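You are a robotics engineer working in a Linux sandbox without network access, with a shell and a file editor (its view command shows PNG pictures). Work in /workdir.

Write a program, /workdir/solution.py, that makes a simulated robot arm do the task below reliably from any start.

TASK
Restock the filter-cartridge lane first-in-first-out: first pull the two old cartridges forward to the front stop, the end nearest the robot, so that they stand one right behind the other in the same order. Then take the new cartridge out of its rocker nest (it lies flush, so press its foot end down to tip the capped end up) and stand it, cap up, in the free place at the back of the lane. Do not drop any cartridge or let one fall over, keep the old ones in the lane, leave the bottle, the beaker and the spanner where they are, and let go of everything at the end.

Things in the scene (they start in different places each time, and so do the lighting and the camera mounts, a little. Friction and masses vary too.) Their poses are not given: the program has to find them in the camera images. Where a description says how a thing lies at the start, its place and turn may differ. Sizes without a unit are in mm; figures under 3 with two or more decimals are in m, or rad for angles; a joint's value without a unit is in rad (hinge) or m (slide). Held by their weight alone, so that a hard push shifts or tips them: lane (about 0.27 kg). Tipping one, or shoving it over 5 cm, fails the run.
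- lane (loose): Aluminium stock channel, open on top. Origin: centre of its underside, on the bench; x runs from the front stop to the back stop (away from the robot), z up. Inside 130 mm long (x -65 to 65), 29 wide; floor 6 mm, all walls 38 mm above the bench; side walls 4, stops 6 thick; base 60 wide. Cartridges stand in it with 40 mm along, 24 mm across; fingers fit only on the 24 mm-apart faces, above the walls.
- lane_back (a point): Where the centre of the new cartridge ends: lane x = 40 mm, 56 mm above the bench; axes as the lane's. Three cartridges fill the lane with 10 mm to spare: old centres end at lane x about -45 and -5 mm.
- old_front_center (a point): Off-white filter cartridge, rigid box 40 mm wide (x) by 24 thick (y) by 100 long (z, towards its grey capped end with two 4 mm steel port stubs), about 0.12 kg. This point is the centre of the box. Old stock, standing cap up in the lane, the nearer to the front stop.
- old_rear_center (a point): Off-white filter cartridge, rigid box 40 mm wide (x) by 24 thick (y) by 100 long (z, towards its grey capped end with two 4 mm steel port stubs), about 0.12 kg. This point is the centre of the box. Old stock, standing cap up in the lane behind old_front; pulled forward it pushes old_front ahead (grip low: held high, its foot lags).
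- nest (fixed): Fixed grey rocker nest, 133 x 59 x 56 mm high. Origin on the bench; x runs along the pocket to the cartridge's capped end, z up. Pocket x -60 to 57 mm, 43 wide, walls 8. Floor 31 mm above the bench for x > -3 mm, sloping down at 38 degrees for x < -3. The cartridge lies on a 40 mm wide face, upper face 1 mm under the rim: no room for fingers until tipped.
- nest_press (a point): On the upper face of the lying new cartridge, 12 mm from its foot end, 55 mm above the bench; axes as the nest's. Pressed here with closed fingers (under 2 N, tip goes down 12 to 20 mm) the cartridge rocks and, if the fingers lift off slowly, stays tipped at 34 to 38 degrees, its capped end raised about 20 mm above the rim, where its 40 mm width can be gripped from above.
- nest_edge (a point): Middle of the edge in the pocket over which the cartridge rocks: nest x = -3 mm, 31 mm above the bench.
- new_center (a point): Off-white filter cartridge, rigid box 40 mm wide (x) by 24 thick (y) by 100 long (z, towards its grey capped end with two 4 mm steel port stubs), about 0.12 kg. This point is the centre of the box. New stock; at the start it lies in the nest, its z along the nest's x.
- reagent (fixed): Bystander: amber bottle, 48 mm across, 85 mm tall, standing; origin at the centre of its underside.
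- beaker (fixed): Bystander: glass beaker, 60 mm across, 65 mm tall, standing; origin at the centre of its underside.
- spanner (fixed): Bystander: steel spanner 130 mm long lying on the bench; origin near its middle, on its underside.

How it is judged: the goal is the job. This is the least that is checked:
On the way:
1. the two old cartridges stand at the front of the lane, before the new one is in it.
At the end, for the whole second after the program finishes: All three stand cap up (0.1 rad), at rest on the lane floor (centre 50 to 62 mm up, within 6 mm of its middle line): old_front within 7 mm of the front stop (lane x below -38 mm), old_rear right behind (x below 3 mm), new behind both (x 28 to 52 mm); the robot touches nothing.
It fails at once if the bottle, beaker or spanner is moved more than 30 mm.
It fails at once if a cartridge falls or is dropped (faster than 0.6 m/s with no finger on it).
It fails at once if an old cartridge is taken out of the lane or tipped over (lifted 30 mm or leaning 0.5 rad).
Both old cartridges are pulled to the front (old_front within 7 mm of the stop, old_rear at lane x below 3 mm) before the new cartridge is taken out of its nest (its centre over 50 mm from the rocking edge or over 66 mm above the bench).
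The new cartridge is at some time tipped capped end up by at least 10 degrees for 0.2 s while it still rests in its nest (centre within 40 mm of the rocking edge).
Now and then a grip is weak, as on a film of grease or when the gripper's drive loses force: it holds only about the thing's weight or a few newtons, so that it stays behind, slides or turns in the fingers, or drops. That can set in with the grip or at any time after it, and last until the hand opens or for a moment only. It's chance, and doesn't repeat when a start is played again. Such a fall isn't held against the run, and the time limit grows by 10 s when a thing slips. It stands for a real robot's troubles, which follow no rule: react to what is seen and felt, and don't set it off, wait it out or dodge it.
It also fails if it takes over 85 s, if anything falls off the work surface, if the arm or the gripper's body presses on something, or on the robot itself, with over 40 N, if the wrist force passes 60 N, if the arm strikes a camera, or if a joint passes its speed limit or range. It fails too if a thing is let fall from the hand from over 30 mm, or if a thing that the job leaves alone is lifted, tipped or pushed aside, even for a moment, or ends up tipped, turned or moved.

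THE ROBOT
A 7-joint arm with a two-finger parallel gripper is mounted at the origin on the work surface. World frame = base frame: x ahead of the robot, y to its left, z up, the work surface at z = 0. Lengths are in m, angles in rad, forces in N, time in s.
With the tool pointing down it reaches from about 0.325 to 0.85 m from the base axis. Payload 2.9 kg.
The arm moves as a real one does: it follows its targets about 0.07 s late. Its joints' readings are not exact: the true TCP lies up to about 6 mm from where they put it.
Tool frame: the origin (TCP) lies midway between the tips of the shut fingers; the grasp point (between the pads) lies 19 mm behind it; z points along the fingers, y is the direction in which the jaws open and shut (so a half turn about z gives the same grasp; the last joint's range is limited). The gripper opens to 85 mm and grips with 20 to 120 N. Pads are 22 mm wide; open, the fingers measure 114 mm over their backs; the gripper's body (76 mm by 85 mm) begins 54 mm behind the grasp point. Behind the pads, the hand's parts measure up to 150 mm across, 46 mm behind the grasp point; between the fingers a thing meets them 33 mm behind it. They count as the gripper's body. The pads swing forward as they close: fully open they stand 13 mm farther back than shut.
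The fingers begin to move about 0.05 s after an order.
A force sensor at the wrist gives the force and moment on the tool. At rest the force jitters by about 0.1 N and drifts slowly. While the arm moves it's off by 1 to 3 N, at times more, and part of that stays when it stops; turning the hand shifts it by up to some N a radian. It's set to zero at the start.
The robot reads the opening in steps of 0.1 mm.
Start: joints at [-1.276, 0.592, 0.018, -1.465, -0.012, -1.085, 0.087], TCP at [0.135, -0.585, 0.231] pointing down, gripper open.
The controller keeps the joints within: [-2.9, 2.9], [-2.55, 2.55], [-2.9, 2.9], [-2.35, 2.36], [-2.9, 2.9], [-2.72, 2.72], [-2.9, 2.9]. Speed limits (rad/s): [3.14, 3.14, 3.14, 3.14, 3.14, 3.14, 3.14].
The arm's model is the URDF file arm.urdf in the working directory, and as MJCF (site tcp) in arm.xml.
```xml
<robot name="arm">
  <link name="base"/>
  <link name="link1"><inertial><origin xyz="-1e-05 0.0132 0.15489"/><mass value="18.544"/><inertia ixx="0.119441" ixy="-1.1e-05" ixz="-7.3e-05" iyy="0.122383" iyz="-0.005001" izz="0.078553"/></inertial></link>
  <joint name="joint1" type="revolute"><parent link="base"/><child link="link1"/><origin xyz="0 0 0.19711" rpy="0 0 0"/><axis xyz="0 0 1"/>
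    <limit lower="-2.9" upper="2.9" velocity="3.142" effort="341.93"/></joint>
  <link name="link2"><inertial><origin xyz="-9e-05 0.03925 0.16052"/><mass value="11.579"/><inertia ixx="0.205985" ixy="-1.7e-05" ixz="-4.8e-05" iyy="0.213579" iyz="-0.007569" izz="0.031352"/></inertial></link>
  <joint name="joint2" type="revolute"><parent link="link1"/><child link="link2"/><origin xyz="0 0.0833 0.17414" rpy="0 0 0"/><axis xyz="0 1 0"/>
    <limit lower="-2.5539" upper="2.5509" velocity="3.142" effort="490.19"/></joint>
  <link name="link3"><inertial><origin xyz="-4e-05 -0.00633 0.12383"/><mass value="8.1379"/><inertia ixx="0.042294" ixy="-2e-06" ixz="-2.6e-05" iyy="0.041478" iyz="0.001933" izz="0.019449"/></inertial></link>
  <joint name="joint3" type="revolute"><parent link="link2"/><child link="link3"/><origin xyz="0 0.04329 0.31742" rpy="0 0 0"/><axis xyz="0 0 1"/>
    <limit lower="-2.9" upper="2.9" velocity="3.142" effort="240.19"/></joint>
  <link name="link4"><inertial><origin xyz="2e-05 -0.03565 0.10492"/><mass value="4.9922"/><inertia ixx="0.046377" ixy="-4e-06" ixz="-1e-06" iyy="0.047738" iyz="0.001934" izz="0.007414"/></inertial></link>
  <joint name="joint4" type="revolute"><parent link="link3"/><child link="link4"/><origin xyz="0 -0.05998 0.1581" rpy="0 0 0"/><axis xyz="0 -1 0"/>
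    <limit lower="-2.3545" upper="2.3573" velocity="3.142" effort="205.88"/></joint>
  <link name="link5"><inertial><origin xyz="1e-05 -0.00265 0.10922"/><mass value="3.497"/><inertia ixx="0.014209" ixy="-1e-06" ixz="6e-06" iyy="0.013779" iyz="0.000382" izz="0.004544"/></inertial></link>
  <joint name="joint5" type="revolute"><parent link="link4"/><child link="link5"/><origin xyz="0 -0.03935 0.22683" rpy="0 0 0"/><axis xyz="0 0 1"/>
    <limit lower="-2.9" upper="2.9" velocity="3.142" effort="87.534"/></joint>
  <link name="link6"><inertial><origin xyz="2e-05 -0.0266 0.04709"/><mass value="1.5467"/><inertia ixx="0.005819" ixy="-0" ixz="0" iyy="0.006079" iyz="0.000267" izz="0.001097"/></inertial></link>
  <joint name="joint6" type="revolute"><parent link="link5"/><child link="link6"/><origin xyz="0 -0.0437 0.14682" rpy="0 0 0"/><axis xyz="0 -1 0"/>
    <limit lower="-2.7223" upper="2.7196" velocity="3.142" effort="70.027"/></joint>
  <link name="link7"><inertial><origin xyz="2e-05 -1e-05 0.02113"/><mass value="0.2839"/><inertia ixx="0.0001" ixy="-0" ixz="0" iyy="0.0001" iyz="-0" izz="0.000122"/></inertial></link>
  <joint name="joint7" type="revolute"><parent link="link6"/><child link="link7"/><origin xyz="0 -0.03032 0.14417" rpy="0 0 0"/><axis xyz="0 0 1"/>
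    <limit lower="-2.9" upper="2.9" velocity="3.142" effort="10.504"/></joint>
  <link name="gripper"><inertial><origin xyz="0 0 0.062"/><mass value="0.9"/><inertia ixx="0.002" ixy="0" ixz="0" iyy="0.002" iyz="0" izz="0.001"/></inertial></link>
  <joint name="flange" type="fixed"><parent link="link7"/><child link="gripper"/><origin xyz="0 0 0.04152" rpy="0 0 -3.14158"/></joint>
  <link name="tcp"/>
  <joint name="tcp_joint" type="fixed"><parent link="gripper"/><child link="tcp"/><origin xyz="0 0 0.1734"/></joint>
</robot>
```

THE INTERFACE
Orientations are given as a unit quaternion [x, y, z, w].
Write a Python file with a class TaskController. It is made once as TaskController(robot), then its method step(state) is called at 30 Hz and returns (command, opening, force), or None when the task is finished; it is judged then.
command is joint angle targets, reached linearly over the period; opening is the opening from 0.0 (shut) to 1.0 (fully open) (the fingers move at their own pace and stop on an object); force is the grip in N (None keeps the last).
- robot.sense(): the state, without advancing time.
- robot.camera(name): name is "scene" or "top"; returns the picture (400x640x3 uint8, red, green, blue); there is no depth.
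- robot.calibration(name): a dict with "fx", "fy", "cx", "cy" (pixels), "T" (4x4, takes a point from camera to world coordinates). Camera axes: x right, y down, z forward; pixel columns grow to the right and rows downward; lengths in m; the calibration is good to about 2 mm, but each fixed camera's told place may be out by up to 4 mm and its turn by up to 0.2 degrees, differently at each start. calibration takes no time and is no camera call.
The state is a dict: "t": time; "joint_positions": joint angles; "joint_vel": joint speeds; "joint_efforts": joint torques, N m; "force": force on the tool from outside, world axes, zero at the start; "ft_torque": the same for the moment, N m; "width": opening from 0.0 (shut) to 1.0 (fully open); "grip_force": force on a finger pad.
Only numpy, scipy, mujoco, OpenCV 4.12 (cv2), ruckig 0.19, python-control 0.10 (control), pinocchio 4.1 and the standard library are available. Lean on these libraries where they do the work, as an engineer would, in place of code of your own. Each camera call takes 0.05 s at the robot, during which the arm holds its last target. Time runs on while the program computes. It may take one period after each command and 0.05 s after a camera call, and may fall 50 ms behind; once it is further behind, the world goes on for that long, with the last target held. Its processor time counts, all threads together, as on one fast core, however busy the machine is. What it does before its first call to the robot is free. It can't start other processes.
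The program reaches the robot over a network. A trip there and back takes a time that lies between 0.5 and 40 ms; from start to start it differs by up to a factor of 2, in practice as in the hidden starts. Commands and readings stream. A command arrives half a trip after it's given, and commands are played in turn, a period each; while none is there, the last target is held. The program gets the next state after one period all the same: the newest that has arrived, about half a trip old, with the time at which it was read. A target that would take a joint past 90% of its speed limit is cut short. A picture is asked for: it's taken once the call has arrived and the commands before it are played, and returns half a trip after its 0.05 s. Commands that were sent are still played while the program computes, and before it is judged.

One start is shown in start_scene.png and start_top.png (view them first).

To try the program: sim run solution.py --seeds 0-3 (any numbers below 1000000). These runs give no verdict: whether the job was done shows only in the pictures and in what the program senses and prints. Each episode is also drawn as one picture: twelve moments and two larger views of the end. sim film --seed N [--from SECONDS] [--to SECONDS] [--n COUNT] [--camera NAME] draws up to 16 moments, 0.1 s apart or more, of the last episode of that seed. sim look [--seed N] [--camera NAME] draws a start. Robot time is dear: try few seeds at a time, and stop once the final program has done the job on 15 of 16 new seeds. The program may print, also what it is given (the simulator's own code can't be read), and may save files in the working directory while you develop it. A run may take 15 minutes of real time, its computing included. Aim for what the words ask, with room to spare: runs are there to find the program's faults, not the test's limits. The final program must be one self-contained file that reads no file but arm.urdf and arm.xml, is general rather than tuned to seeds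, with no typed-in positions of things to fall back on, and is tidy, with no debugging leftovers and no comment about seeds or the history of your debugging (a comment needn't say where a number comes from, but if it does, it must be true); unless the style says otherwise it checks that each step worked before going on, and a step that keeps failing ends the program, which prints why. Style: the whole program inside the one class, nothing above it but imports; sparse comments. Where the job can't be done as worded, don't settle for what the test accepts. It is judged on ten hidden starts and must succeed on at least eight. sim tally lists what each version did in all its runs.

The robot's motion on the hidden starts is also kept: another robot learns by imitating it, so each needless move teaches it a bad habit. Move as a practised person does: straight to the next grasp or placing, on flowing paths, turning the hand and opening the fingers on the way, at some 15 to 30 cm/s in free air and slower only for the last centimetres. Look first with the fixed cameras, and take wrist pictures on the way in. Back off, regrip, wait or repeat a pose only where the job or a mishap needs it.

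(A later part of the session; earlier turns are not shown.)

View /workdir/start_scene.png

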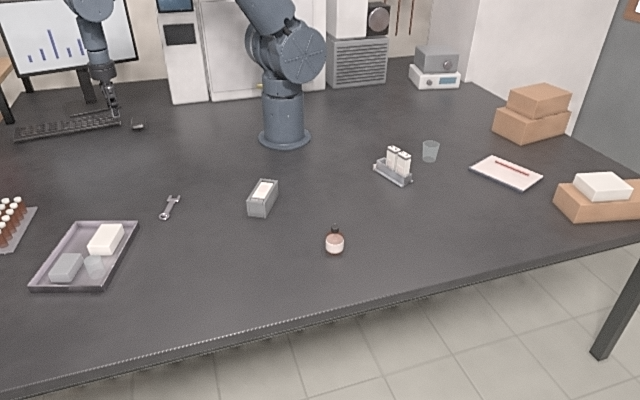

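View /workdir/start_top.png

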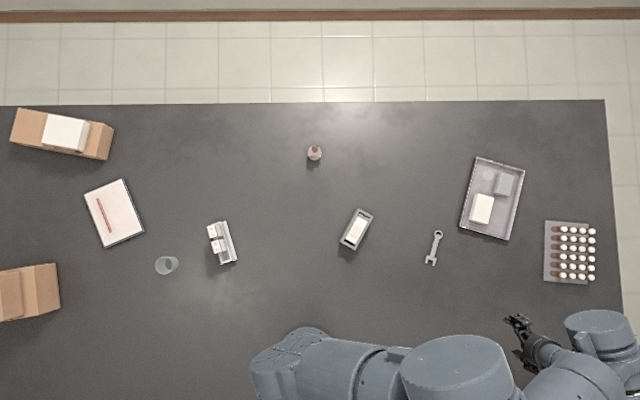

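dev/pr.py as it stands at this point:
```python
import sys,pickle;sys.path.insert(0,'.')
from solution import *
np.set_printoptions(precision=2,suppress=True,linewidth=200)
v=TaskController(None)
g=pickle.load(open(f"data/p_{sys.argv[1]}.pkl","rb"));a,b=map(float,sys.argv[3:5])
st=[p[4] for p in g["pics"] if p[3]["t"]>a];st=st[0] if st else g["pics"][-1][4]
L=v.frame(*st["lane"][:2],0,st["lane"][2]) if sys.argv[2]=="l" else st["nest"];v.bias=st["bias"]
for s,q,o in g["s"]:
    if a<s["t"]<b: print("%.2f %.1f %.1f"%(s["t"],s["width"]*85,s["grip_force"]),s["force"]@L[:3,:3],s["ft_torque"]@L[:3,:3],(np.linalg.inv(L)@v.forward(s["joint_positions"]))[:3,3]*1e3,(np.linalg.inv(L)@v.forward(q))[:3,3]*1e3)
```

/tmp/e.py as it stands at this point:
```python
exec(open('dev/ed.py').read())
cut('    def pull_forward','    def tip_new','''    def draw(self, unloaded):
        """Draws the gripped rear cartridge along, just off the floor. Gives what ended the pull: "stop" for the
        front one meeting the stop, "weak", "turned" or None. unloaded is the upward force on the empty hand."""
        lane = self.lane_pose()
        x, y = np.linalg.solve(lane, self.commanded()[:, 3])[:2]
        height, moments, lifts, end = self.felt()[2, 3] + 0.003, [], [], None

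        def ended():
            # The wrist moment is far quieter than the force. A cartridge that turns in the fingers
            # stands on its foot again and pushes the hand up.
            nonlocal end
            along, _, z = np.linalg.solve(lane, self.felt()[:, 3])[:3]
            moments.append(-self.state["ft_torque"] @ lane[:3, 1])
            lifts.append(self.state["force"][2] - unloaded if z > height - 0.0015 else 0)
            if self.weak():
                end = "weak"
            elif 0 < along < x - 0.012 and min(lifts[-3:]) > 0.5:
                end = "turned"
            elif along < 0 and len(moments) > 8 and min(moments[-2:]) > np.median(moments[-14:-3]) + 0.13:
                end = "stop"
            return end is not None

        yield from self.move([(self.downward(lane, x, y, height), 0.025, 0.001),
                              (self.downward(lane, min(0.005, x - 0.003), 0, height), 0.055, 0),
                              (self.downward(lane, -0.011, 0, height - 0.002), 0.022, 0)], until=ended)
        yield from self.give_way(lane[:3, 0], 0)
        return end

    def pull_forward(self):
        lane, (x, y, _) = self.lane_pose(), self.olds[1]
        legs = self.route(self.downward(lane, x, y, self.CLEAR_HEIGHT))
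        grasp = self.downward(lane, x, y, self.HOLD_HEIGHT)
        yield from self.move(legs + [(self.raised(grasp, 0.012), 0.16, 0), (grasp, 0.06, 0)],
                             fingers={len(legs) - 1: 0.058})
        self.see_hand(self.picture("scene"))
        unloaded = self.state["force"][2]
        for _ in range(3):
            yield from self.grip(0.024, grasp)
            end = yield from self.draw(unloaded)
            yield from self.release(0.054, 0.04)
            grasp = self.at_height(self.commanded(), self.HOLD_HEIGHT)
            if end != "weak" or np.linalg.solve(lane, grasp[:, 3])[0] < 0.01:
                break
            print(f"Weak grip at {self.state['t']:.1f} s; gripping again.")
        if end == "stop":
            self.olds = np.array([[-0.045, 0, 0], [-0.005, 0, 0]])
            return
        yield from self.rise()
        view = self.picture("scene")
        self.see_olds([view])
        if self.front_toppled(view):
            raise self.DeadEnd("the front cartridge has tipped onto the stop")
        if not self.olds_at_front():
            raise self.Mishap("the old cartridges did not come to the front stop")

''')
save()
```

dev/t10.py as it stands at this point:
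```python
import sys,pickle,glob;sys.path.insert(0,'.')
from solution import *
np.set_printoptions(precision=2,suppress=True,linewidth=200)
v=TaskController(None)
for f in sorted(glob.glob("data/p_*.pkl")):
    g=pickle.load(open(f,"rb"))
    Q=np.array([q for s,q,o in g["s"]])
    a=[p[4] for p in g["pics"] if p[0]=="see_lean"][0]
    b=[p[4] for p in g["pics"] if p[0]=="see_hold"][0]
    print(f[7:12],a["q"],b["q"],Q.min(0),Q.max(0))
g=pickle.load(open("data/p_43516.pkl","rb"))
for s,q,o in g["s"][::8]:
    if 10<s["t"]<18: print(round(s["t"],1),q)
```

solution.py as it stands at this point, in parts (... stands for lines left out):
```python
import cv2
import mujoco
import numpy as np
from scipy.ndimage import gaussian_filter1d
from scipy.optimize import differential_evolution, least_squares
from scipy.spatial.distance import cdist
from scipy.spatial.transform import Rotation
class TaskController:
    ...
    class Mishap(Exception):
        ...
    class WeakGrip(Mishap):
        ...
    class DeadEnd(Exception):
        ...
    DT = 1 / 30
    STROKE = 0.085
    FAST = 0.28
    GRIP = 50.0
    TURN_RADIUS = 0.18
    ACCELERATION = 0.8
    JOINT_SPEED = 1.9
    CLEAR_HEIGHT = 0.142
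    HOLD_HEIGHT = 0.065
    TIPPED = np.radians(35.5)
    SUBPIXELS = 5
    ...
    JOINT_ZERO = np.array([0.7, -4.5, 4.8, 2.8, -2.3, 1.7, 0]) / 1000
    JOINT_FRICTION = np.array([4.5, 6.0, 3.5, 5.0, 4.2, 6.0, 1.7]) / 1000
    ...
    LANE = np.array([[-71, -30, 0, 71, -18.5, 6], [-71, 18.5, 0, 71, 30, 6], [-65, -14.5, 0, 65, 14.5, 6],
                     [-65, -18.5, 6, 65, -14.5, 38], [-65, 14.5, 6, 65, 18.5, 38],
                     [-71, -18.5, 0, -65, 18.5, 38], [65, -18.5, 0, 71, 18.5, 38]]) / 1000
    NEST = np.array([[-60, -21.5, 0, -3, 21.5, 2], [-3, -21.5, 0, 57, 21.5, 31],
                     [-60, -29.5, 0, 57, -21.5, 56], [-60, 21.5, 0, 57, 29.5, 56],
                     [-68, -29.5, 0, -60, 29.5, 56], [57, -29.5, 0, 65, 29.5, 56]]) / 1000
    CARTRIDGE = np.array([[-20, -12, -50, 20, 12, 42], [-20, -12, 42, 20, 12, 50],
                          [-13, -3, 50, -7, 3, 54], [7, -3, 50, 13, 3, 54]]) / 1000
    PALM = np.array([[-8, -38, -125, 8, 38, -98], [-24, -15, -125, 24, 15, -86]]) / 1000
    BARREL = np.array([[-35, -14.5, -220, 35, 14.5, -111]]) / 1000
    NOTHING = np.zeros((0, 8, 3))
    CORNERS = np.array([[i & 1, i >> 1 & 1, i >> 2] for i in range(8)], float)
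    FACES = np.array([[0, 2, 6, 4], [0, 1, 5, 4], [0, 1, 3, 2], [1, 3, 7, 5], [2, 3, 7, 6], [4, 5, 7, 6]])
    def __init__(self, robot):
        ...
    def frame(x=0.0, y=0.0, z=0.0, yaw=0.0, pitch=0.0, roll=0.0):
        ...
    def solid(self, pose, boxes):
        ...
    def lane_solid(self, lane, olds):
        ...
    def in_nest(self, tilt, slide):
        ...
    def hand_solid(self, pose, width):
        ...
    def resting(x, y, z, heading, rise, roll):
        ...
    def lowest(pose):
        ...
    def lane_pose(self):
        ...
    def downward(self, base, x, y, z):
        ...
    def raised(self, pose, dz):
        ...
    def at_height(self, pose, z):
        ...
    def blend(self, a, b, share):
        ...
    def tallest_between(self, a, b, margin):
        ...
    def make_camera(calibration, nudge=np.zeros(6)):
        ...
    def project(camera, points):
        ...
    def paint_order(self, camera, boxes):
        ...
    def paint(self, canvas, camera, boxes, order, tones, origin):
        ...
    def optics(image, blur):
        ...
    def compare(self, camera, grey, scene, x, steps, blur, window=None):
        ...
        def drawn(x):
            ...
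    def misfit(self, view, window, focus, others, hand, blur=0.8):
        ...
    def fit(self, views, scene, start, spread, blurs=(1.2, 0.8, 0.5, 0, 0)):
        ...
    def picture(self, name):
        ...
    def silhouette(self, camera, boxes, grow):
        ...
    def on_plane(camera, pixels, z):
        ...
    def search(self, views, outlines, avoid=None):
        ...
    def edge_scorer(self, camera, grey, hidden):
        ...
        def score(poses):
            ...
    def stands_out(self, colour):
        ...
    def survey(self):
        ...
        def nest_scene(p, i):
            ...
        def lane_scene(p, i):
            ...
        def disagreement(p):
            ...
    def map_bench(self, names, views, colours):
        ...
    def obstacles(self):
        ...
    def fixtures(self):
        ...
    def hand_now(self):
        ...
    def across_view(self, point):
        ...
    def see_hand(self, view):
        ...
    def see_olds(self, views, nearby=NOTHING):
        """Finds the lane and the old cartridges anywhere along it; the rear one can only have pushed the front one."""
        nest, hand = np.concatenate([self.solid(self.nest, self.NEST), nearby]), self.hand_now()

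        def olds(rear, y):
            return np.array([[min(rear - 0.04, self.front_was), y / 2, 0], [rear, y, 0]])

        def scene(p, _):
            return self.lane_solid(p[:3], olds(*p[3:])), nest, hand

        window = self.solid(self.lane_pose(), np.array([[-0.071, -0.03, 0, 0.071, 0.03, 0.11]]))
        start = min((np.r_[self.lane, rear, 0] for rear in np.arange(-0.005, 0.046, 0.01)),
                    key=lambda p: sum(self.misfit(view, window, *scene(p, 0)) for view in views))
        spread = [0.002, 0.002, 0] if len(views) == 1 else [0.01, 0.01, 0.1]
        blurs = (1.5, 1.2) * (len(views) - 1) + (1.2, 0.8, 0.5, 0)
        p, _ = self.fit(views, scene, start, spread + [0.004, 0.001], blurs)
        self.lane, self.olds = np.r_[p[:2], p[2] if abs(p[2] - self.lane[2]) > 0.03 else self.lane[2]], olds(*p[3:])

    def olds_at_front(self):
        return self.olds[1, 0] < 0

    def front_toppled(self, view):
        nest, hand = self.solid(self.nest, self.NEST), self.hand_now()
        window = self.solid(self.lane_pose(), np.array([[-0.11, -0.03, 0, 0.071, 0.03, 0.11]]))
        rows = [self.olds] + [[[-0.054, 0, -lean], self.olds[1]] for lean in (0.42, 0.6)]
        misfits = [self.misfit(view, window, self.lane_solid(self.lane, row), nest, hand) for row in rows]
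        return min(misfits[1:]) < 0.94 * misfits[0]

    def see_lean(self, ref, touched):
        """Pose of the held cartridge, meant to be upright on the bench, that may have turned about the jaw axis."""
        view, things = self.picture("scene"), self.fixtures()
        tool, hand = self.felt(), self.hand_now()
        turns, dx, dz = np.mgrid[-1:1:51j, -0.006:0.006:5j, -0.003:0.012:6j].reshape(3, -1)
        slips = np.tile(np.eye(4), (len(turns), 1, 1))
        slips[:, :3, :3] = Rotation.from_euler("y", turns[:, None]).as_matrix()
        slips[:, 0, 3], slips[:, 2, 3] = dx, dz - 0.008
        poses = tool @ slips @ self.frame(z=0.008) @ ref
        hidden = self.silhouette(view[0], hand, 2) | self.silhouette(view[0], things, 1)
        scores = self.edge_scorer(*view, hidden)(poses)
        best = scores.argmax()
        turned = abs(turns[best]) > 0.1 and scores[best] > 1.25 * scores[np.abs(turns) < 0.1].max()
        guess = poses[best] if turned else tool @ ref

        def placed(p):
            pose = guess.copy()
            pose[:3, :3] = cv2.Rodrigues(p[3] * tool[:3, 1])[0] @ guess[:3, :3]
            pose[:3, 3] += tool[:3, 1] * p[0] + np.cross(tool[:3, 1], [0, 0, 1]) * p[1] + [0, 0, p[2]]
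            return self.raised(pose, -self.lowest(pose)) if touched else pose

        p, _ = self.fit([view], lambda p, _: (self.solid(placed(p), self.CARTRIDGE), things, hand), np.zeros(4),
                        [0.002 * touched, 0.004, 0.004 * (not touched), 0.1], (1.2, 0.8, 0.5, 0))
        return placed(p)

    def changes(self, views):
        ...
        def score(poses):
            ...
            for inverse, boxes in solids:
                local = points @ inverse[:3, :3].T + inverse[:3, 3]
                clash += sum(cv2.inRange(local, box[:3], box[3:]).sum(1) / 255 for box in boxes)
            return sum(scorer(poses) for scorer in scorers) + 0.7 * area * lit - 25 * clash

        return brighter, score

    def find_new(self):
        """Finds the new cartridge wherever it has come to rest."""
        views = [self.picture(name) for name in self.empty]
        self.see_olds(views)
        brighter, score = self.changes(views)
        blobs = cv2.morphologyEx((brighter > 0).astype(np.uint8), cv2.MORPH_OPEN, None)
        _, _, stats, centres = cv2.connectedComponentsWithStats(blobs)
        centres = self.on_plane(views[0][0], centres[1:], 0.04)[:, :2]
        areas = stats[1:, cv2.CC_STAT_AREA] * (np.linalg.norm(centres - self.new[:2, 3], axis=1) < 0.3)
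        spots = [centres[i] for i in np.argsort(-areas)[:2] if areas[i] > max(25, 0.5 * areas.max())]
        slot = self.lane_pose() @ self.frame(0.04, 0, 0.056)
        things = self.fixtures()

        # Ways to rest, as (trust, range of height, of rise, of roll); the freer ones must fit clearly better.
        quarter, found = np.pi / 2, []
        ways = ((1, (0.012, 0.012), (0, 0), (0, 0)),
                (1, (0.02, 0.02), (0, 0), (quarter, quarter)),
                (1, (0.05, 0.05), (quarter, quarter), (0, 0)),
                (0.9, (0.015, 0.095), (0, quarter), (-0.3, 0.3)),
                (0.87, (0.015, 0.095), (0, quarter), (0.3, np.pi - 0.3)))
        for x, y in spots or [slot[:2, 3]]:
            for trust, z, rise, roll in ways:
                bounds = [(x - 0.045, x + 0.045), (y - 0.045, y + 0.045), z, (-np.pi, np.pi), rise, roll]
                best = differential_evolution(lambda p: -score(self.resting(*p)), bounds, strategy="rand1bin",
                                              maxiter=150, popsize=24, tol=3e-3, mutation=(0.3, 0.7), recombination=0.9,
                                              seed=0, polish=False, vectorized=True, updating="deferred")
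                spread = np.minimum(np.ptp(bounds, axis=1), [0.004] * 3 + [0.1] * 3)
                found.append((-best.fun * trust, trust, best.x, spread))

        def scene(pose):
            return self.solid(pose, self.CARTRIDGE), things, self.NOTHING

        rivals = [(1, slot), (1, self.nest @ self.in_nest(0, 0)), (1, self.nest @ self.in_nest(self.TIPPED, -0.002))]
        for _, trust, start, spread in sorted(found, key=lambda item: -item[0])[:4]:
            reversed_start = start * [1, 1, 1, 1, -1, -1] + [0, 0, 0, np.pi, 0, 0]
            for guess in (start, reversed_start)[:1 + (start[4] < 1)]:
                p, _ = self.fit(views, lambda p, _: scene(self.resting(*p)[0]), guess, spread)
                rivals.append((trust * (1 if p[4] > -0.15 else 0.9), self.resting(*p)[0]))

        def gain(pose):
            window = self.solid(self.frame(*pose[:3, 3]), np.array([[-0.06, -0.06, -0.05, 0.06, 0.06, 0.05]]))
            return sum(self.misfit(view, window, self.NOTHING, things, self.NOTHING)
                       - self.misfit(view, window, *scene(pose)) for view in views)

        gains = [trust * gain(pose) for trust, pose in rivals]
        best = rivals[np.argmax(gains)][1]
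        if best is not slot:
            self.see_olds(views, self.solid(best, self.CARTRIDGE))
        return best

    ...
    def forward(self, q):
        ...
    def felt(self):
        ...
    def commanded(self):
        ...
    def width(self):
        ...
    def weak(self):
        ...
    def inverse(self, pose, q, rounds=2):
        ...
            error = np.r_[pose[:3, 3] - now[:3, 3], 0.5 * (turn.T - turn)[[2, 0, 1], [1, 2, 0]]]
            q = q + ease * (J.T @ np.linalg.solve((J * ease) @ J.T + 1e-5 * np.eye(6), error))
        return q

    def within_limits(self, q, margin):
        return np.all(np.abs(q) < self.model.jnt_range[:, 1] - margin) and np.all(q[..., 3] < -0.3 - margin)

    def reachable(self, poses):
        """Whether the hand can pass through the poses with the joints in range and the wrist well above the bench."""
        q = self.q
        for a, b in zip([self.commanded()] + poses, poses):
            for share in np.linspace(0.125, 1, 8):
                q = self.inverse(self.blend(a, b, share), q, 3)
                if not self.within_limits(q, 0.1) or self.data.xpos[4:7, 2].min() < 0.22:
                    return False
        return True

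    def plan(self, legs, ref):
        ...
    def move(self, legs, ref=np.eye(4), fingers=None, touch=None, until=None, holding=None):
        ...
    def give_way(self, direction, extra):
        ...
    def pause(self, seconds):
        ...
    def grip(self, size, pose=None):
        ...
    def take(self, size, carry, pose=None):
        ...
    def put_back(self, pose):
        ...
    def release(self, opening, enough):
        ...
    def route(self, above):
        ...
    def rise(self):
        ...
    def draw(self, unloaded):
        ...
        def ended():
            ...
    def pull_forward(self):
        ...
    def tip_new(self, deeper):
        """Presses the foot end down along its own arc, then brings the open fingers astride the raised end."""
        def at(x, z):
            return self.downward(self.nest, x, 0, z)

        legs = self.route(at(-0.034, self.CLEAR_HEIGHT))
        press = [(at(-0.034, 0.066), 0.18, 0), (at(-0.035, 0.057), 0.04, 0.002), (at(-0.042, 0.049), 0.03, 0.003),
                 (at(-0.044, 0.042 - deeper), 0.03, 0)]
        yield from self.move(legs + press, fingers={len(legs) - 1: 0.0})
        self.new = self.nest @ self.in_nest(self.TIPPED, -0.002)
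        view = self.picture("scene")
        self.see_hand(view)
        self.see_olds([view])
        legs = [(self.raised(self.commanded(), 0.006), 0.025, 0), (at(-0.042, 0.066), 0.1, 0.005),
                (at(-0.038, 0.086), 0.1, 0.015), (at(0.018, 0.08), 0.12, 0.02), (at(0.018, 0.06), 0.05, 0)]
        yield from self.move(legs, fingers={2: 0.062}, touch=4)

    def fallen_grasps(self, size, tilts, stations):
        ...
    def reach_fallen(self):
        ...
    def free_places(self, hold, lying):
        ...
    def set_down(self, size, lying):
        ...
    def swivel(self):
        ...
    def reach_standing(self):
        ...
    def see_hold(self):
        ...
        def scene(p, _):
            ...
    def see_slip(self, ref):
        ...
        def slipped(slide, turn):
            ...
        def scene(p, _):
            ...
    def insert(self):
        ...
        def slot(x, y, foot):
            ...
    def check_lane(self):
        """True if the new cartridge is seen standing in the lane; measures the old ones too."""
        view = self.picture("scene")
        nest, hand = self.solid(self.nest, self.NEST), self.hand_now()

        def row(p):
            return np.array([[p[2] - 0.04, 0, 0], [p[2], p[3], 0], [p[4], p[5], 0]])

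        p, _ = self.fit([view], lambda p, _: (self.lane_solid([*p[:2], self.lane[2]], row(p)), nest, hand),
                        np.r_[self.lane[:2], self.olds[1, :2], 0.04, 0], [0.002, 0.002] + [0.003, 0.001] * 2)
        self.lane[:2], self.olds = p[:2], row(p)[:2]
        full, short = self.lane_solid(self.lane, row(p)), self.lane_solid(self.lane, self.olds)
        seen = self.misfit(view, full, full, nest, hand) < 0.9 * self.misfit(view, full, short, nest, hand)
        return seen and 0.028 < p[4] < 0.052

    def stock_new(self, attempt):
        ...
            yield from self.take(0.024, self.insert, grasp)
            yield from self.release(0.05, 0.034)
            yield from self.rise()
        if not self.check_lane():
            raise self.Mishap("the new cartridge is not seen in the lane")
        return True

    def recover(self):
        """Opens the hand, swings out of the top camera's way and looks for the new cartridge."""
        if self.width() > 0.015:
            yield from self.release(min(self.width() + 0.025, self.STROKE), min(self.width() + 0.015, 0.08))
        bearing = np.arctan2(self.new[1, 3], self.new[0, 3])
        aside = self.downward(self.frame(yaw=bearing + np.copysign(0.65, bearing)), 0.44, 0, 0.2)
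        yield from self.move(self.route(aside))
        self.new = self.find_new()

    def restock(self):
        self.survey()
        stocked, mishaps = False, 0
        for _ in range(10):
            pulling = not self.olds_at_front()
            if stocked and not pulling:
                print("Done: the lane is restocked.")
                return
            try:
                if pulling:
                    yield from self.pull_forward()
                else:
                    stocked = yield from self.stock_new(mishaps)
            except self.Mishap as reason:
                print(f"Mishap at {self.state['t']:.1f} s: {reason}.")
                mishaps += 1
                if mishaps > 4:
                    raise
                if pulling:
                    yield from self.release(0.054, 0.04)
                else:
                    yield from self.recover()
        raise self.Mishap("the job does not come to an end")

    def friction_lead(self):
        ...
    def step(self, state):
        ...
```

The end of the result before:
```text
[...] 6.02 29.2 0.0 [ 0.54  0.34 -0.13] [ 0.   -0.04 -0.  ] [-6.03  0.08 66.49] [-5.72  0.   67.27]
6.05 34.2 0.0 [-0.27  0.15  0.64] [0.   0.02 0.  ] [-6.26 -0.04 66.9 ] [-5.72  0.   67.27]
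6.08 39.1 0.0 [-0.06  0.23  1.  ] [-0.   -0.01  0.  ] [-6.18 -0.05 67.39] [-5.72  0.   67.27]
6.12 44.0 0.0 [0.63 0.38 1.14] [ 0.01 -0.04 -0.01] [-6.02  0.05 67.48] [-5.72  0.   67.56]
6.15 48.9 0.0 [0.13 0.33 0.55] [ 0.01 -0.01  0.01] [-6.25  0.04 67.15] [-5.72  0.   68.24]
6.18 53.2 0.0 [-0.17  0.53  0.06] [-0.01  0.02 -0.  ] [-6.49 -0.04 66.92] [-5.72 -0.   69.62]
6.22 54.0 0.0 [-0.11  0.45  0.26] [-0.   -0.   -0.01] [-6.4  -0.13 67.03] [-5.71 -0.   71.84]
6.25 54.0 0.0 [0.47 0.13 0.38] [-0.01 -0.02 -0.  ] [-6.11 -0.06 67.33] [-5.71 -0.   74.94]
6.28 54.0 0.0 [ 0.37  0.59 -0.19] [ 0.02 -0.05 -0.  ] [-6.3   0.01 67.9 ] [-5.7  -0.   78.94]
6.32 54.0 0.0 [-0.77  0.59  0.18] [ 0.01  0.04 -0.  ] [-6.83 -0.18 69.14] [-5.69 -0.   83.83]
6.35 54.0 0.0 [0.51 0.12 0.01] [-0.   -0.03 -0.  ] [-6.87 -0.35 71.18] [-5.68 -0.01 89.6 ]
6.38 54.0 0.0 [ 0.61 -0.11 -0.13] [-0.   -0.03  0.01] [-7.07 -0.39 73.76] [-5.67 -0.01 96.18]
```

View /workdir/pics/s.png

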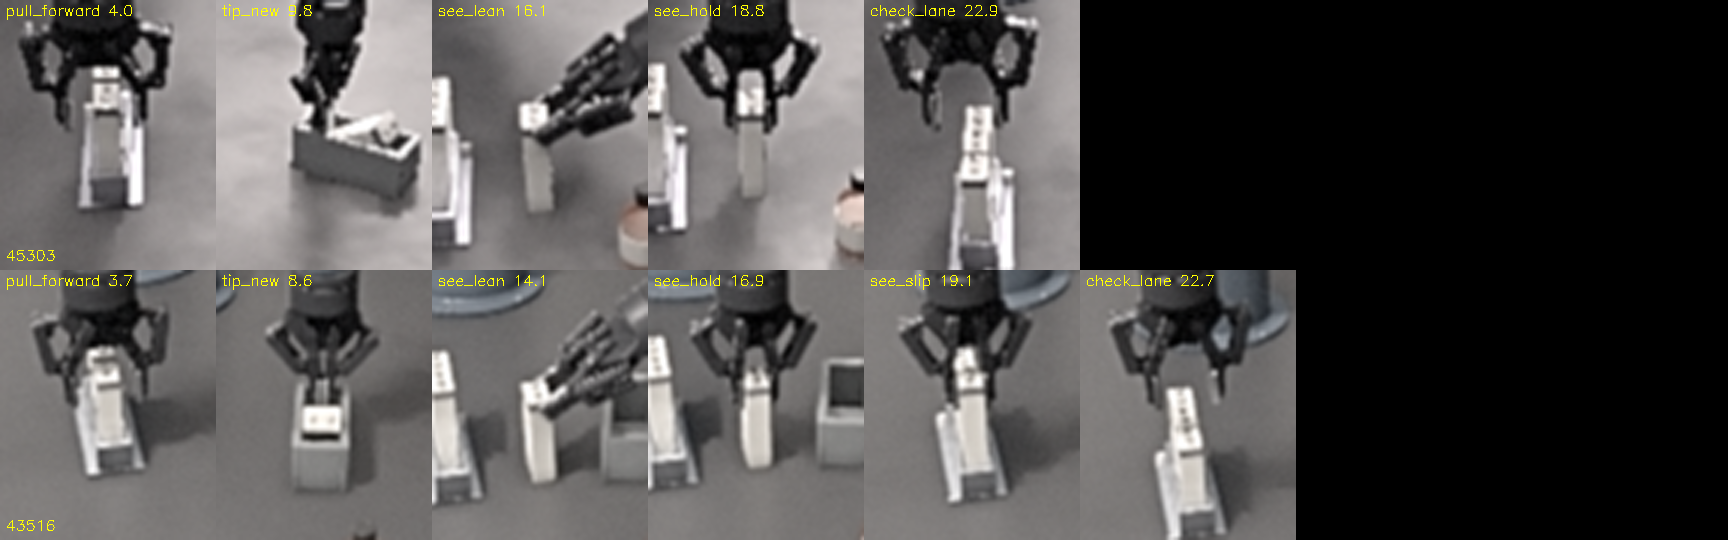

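```bash
cd /workdir && python -c "
import cv2,numpy as np
a=cv2.imread('pics/film_52_100.png')
c=[cv2.resize(a[y+85:y+150,x+100:x+155],None,fx=5,fy=5,interpolation=cv2.INTER_CUBIC) for y in(0,225,450) for x in(0,300,600,900)]
e=cv2.resize(a[850:980,810:900],None,fx=5,fy=5,interpolation=cv2.INTER_CUBIC)
cv2.imwrite('pics/z.png',np.hstack([np.vstack([np.hstack(c[:6]),np.hstack(c[6:])]),e]))"
```

View /workdir/pics/z.png

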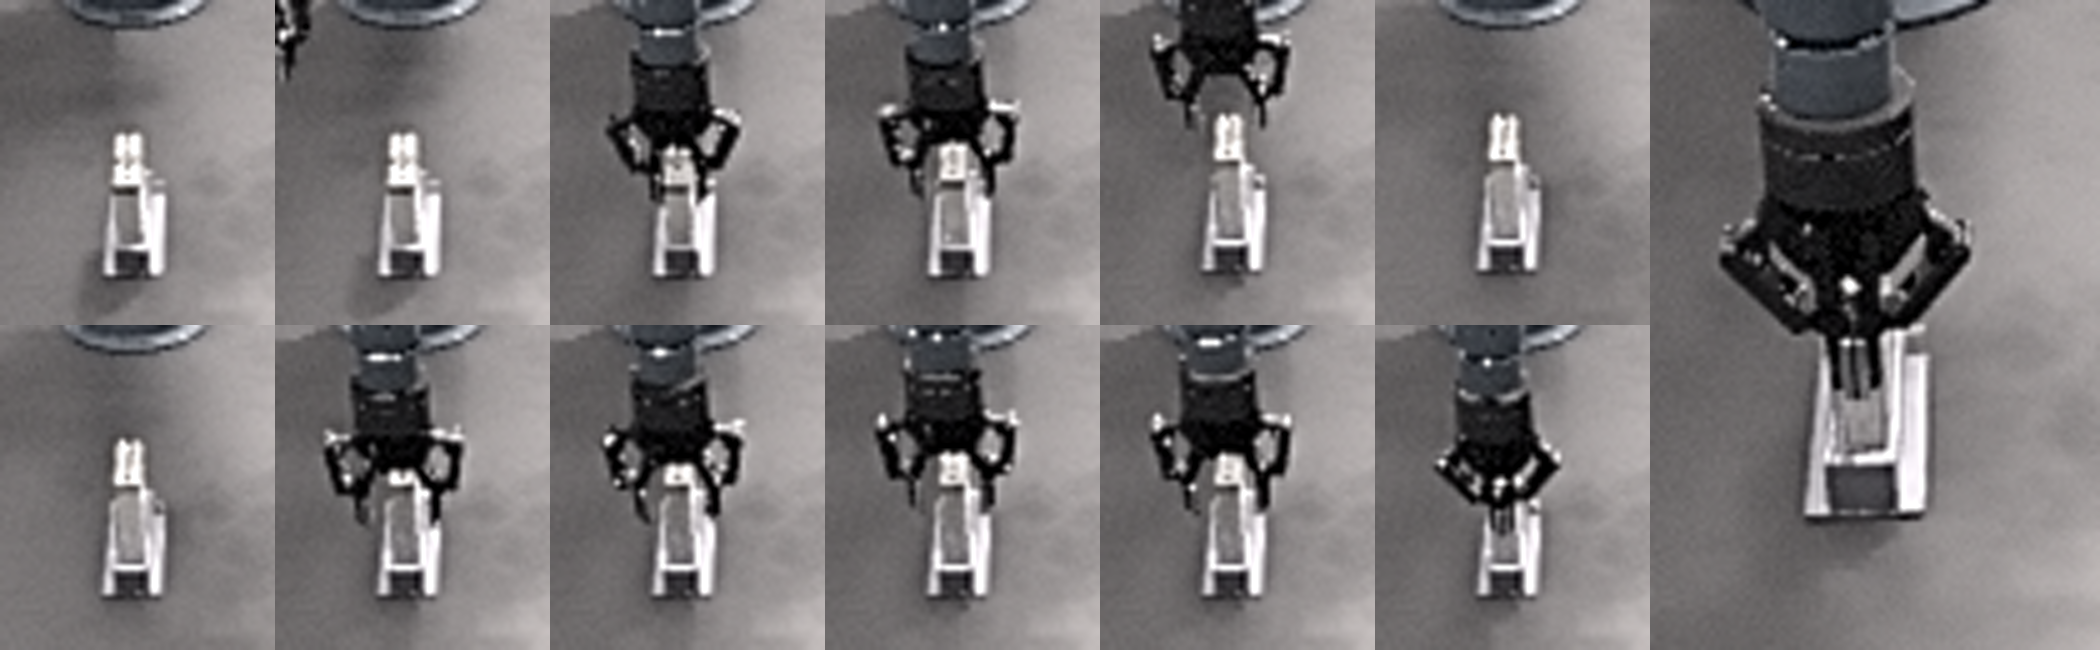

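```bash
cd /workdir && cat > /tmp/e.py <<'E'
exec(open('dev/ed.py').read())
cut('    def draw(self','    def tip_new','''    def draw(self, unloaded):
        """Draws the gripped rear cartridge along, just off the floor. Gives what ended the pull: "stop" for the
        front one meeting the stop, "slip" or None. unloaded is the upward force on the empty hand."""
        lane, height = self.lane_pose(), self.felt()[2, 3] + 0.0035
        x = np.linalg.solve(lane, self.commanded()[:, 3])[0]
        moments, lifts, end = [], [], None

        def ended():
            # The wrist moment is far quieter than the force. A cartridge that turns in the fingers
            # drags its foot and pushes the hand up.
            nonlocal end
            along, _, z = np.linalg.solve(lane, self.felt()[:, 3])[:3]
            moments.append(-self.state["ft_torque"] @ lane[:3, 1])
            lifts.append(self.state["force"][2] - unloaded)
            clear = z > height - 0.002 and 0 < along < x - 0.012
            if self.weak() or along < x - 0.004 and min(lifts[-3:]) > (0.5 if clear else 5):
                end = "slip"
            elif along < 0 and len(moments) > 8 and min(moments[-2:]) > np.median(moments[-14:-3]) + 0.13:
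                end = "stop"
            return end is not None

        yield from self.move([(self.at_height(self.commanded(), height), 0.04, 0)])
        yield from self.move([(self.downward(lane, min(0.005, x - 0.003), 0, height), 0.055, 0),
                              (self.downward(lane, -0.011, 0, height - 0.002), 0.022, 0)], until=ended)
        yield from self.give_way(lane[:3, 0], 0)
        return end

    def pull_forward(self):
        lane, (x, y, _) = self.lane_pose(), self.olds[1]
        legs = self.route(self.downward(lane, x, y, self.CLEAR_HEIGHT))
        grasp = self.downward(lane, x, y, self.HOLD_HEIGHT)
        yield from self.move(legs + [(self.raised(grasp, 0.012), 0.16, 0), (grasp, 0.06, 0)],
                             fingers={len(legs) - 1: 0.058})
        self.see_hand(self.picture("scene"))
        unloaded = self.state["force"][2]
        for _ in range(3):
            yield from self.grip(0.024, grasp)
            end = yield from self.draw(unloaded)
            yield from self.release(0.054, 0.04)
            grasp = self.commanded()
            if end != "slip" or np.linalg.solve(lane, grasp[:, 3])[0] < 0.005:
                break
            print(f"Weak grip at {self.state['t']:.1f} s; gripping again.")
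        if end == "stop":
            self.olds = np.array([[-0.045, 0, 0], [-0.005, 0, 0]])
        else:
            yield from self.rise()
            self.check_olds(self.picture("scene"))

''')
rep('''        self.see_hand(view)
        self.see_olds([view])
''','''        self.see_hand(view)
        self.see_olds([view])
''')
rep('''        yield from self.move(legs, fingers={2: 0.062}, touch=4)
''','''        yield from self.move(legs, fingers={2: 0.062}, touch=4)
        self.check_olds()
''')
rep('''            self.check_olds(self.picture("scene"))''','''            self.see_olds([self.picture("scene")])
            self.check_olds()''')
rep('''                    if not self.olds_at_front():
                        return False
''','')
cut('    def front_toppled','    def see_lean','''    def check_olds(self):
        if not self.olds_at_front():
            raise self.Mishap("the old cartridges are not seen at the front stop")

    def front_toppled(self, views):
        nest, hand = self.solid(self.nest, self.NEST), self.hand_now()
        window = self.solid(self.lane_pose(), np.array([[-0.11, -0.03, 0, 0.071, 0.03, 0.11]]))
        rows = [self.olds] + [[[-0.054, 0, -lean], self.olds[1]] for lean in (0.42, 0.6)]
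        misfits = [sum(self.misfit(view, window, self.lane_solid(self.lane, row), nest, hand) for view in views)
                   for row in rows]
        return min(misfits[1:]) < 0.9 * misfits[0]

''')
cut('''        start = min((np.r_[self.lane, rear, 0]''','''        self.lane, self.olds = np.r_[p[:2], p[2] if''','''        shifts, spread, blurs = [0], [0.002, 0.002, 0], (1.2, 0.8, 0.5, 0)
        if len(views) > 1:
            shifts, spread, blurs = [0, -0.008, -0.016], [0.01, 0.01, 0.1], (1.5, 1.2) + blurs
        trials = [np.r_[self.lane[:2] + shift * self.lane_pose()[:2, 0], self.lane[2], rear, 0]
                  for shift in shifts for rear in np.arange(-0.005, 0.046, 0.01)]
        start = min(trials, key=lambda p: sum(self.misfit(view, window, *scene(p, 0)) for view in views))
        p, _ = self.fit(views, scene, start, spread + [0.004, 0.001], blurs)
''')
cut('''    def find_new(self):''','''        brighter, score = self.changes''','''    def find_new(self, views):
        """Finds the new cartridge wherever it has come to rest."""
''')
cut('''    def recover(self):''','''    def restock''','''    def recover(self, pulling):
        """Opens the hand, swings out of the top camera's way and takes stock with both cameras."""
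        if self.width() > 0.015 or pulling:
            opening = np.clip(self.width() + 0.025, 0.054 * pulling, self.STROKE)
            yield from self.release(opening, opening - 0.01)
        x, y = self.lane[:2] if pulling else self.new[:2, 3]
        bearing = np.arctan2(y, x)
        aside = self.downward(self.frame(yaw=bearing + np.copysign(0.65, bearing)), 0.46, 0, 0.2)
        yield from self.move(self.route(aside))
        views = [self.picture(name) for name in self.empty]
        self.see_olds(views)
        if not pulling:
            self.new = self.find_new(views)
        elif self.front_toppled(views):
            raise self.DeadEnd("the front cartridge has tipped onto the stop")

''')
cut('''                if pulling:
                    yield from self.release(0.054''','''        raise self.Mishap("the job does not''','''                yield from self.recover(pulling)
''')
rep('''        """True if the new cartridge is seen standing in the lane; measures the old ones too."""''','''        """True if the new cartridge is seen standing in the lane."""''')
cut('''        self.lane[:2], self.olds = p[:2], row(p)[:2]''','''        seen = self''','''        full, short = (self.lane_solid([*p[:2], self.lane[2]], row(p)[:count]) for count in (3, 2))
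''')
# joint room
rep("def reachable(self, poses):","def reachable(self, poses, margin=0.1):")
rep("if not self.within_limits(q, 0.1) or","if not self.within_limits(q, margin) or")
save()
E
python /tmp/e.py
cat > dev/t11.py <<'E'
import sys,pickle,glob;sys.path.insert(0,'.')
from solution import *
np.set_printoptions(precision=3,suppress=True,linewidth=200)
v=TaskController(None)
for f in sorted(glob.glob("data/p_*.pkl")):
    g=pickle.load(open(f,"rb"))
    a=[p[4] for p in g["pics"] if p[0]=="see_lean"][0]
    n=a["nest"];print(f[7:12],a["lane"],n[:2,3],round(np.arctan2(n[1,0],n[0,0]),2))
g=pickle.load(open("data/p_43516.pkl","rb"))
for p in g["pics"]: print(p[0],p[4]["bias"]*1e3,p[4]["lane"])
E
python dev/t11.py; python dev/pr.py 43516 l 18.3 19.3 | cut -c1-120;  python dev/pr.py 43516 l 20.8 21.8 | cut -c1-120
```

```text
42434 [ 0.405  0.27  -0.167] [ 0.507 -0.055] 0.41
42704 [0.529 0.158 0.271] [ 0.588 -0.055] 0.15
42769 [ 0.626 -0.176 -0.251] [0.594 0.226] -0.43
43516 [ 0.447 -0.139 -0.123] [0.477 0.062] -0.38
43596 [ 0.458  0.079 -0.133] [ 0.561 -0.08 ] -0.46
43672 [ 0.562 -0.092 -0.247] [0.645 0.213] -0.1
44207 [ 0.658 -0.077 -0.295] [0.584 0.153] 0.17
44998 [0.564 0.218 0.051] [ 0.604 -0.148] -0.03
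45303 [ 0.577 -0.153 -0.277] [0.478 0.283] 0.64
45800 [ 0.596 -0.053  0.174] [0.482 0.132] -0.11
46401 [ 0.635 -0.086 -0.076] [0.515 0.243] -0.04
survey [0. 0. 0.] None
survey [0. 0. 0.] None
pull_forward [0. 0. 0.] [ 0.448 -0.139 -0.123]
tip_new [ 1.322 -1.133  0.   ] [ 0.448 -0.139 -0.123]
see_lean [ 1.893 -0.968  0.   ] [ 0.447 -0.139 -0.123]
see_hold [ 1.893 -0.968  0.   ] [ 0.447 -0.139 -0.123]
see_slip [ 1.79  -1.795  0.   ] [ 0.447 -0.139 -0.123]
check_lane [ 1.971 -0.934  0.   ] [ 0.447 -0.139 -0.123]
18.32 23.3 49.0 [-0.03 -0.48 -0.53] [-0.03 -0.05  0.  ] [ 45.41   0.05 126.23] [ 42.27  -0.   117.61]
18.35 23.3 49.0 [-0.24 -0.49 -0.17] [-0.02 -0.04  0.01] [ 44.71  -0.12 124.05] [ 41.72  -0.01 115.71]
18.38 23.3 49.0 [-0.28  0.01 -0.77] [-0.03 -0.   -0.  ] [ 43.76  -0.02 121.75] [ 41.24  -0.   113.94]
18.42 23.3 49.0 [ 0.43  0.3  -1.07] [0.02 0.   0.01] [ 42.82   0.24 119.4 ] [ 40.9   -0.   112.41]
18.45 23.3 49.0 [ 0.44 -0.04 -1.11] [ 0.02 -0.01  0.01] [ 41.92   0.25 117.11] [ 40.69  -0.   111.21]
18.48 23.3 49.0 [ 0.29 -0.35 -0.88] [-0.01 -0.01 -0.  ] [ 41.12   0.08 114.95] [ 40.58  -0.   110.25]
18.52 23.3 49.0 [ 0.33 -0.46 -1.24] [-0.02  0.01  0.  ] [ 40.4   -0.11 112.96] [ 40.53  -0.   109.41]
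18.55 23.3 49.0 [-0.3  -0.38 -1.52] [-0.01  0.01 -0.  ] [ 39.8   -0.22 111.23] [ 40.51  -0.   108.57]
18.58 23.3 49.0 [-0.06 -0.43 -1.21] [-0.    0.01 -0.01] [ 39.4   -0.28 109.83] [ 40.51  -0.   107.74]
18.62 23.3 49.0 [-0.43 -0.18 -1.13] [0.   0.02 0.  ] [ 39.26  -0.32 108.81] [ 40.5   -0.   106.91]
18.65 23.3 49.0 [-0.28  0.28 -0.82] [-0.01  0.    0.01] [ 39.38  -0.43 108.08] [ 40.5   -0.   106.07]
18.68 23.3 49.0 [-0.2   0.29 -0.94] [-0.01  0.    0.  ] [ 39.62  -0.53 107.49] [ 40.5   -0.   105.24]
18.72 23.3 49.0 [-0.13  0.23 -0.82] [-0.   -0.01  0.01] [ 39.97  -0.62 106.98] [ 40.5   -0.   104.41]
18.75 23.3 49.0 [-0.03 -0.   -0.92] [-0.03 -0.01  0.01] [ 40.23  -0.6  106.41] [ 40.5   -0.   103.57]
18.78 23.3 49.0 [ 0.18 -0.02 -0.44] [-0.01 -0.01 -0.01] [ 40.46  -0.29 105.79] [ 40.5   -0.   102.74]
18.82 23.3 49.0 [ 0.46  0.44 -0.65] [ 0.   -0.01  0.  ] [ 40.63   0.15 105.1 ] [ 40.5   -0.   101.91]
18.85 23.3 49.0 [ 0.07  0.59 -0.38] [ 0.02 -0.   -0.01] [ 40.75   0.54 104.36] [ 40.5   -0.   101.07]
18.88 23.3 49.0 [ 0.16  0.34 -0.93] [ 0.03 -0.02  0.01] [ 40.8    0.74 103.54] [ 40.5   -0.   100.23]
18.92 23.3 49.0 [ 0.01  0.26 -1.07] [ 0.01 -0.    0.  ] [ 40.75   0.73 102.7 ] [40.5  -0.   99.28]
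18.95 23.3 49.0 [ 0.23 -0.21 -0.95] [-0.   -0.01 -0.01] [ 40.69   0.62 101.85] [40.51 -0.   98.1 ]
18.98 23.3 51.1 [-2.91  2.16 14.51] [0.63 0.39 0.06] [ 40.65   0.48 101.17] [ 40.51  -0.   101.77]
19.02 23.3 49.4 [-1.04 -0.01  0.14] [-0.01  0.24  0.  ] [ 40.53   0.31 100.43] [ 40.51  -0.   101.77]
19.05 23.3 49.3 [ 0.37 -0.16 -1.55] [-0.03 -0.03 -0.  ] [40.23  0.37 99.25] [ 40.51  -0.   102.04]
20.83 23.3 49.3 [-0.35  0.04 -1.34] [ 0.   -0.07  0.  ] [38.71  0.31 90.13] [39.67 -0.   83.63]
20.87 23.3 49.3 [-0.34  0.04 -1.25] [ 0.   -0.08  0.01] [38.82  0.31 88.2 ] [39.8  -0.   81.99]
20.90 23.3 49.3 [-0.24 -0.1  -1.18] [-0.   -0.07  0.01] [38.99  0.31 86.36] [39.89 -0.   80.69]
20.93 23.3 49.3 [-0.03 -0.38 -0.93] [-0.  -0.1 -0. ] [39.19  0.3  84.58] [39.94  0.   79.81]
20.97 23.3 49.3 [-0.14 -0.01 -0.99] [-0.   -0.09 -0.01] [39.37  0.29 82.84] [39.96  0.   79.23]
21.00 23.3 49.3 [ 0.1  -0.35 -1.29] [ 0.   -0.09  0.01] [39.43  0.3  81.2 ] [39.96  0.   78.81]
21.03 23.3 49.3 [ 0.25 -0.16 -1.42] [-0.01 -0.1   0.01] [39.39  0.32 79.77] [39.96  0.   78.41]
21.07 23.3 49.3 [-0.04 -0.09 -1.49] [-0.   -0.09 -0.  ] [39.27  0.34 78.66] [39.96  0.   78.01]
21.10 23.3 49.3 [ 0.13  0.36 -1.32] [ 0.   -0.07  0.  ] [39.2   0.34 77.97] [39.96  0.   77.61]
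21.13 23.3 49.3 [ 0.07  0.42 -1.08] [ 0.   -0.06  0.01] [39.22  0.31 77.63] [39.96  0.   77.21]
21.17 23.3 49.3 [ 0.    0.46 -1.05] [ 0.   -0.06 -0.01] [39.43  0.23 77.52] [39.96  0.   76.81]
21.20 23.3 49.3 [ 0.17  0.06 -0.84] [-0.01 -0.07  0.  ] [39.7   0.18 77.5 ] [39.96  0.   76.41]
21.23 23.3 49.3 [-0.03  0.04 -0.76] [-0.   -0.09  0.  ] [39.99  0.09 77.46] [39.96  0.   76.01]
21.27 23.3 49.3 [-0.   -0.   -0.78] [ 0.01 -0.08 -0.01] [40.2   0.05 77.36] [39.96  0.   75.61]
21.30 23.3 49.3 [ 0.09  0.2  -0.82] [ 0.   -0.07  0.01] [40.36  0.01 77.17] [39.96  0.   75.21]
21.33 23.3 49.3 [ 0.01  0.15 -0.94] [ 0.   -0.09 -0.  ] [40.36 -0.01 76.86] [39.96  0.   74.81]
21.37 23.3 49.3 [ 0.12  0.11 -1.  ] [-0.   -0.07  0.01] [40.36 -0.02 76.48] [39.96  0.   74.41]
21.40 23.3 49.3 [ 0.04  0.11 -1.11] [-0.01 -0.09  0.  ] [40.31 -0.01 76.03] [39.96  0.   74.01]
21.43 23.3 49.3 [-0.07  0.18 -1.07] [ 0.   -0.07  0.01] [40.23 -0.02 75.57] [39.96  0.   73.61]
21.47 23.3 49.3 [-0.19  0.11 -1.  ] [-0.01 -0.07  0.01] [40.14 -0.01 75.06] [39.96  0.   73.21]
21.50 23.3 49.3 [-0.14  0.21 -1.11] [-0.   -0.07  0.01] [40.09  0.01 74.56] [39.96  0.   72.83]
21.53 23.3 49.3 [ 0.03  0.29 -0.93] [ 0.   -0.08  0.01] [40.05  0.   74.09] [39.96  0.   72.5 ]
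21.57 23.3 49.3 [ 0.01  0.05 -0.78] [ 0.   -0.08  0.01] [40.01  0.01 73.63] [39.96  0.   72.24]
21.60 23.3 49.3 [ 0.11  0.1  -0.9 ] [-0.   -0.07  0.  ] [39.99  0.01 73.18] [39.96  0.   72.07]
21.63 23.3 49.3 [ 0.38  0.   -0.77] [ 0.   -0.08 -0.01] [39.96  0.02 72.77] [39.96  0.   71.97]
21.67 23.3 49.3 [ 0.18  0.14 -0.93] [ 0.01 -0.07  0.  ] [39.91  0.02 72.39] [39.96  0.   71.93]
21.70 23.3 49.3 [ 0.29  0.24 -1.18] [-0.   -0.07  0.  ] [39.87  0.03 72.07] [39.96  0.   71.92]
21.73 23.3 49.3 [ 0.23  0.22 -1.38] [ 0.01 -0.08  0.  ] [39.81  0.03 71.85] [39.96  0.   71.92]
21.77 23.3 49.3 [ 0.12  0.14 -1.22] [-0.   -0.08  0.01] [39.82  0.06 71.74] [39.96  0.   71.92]
```

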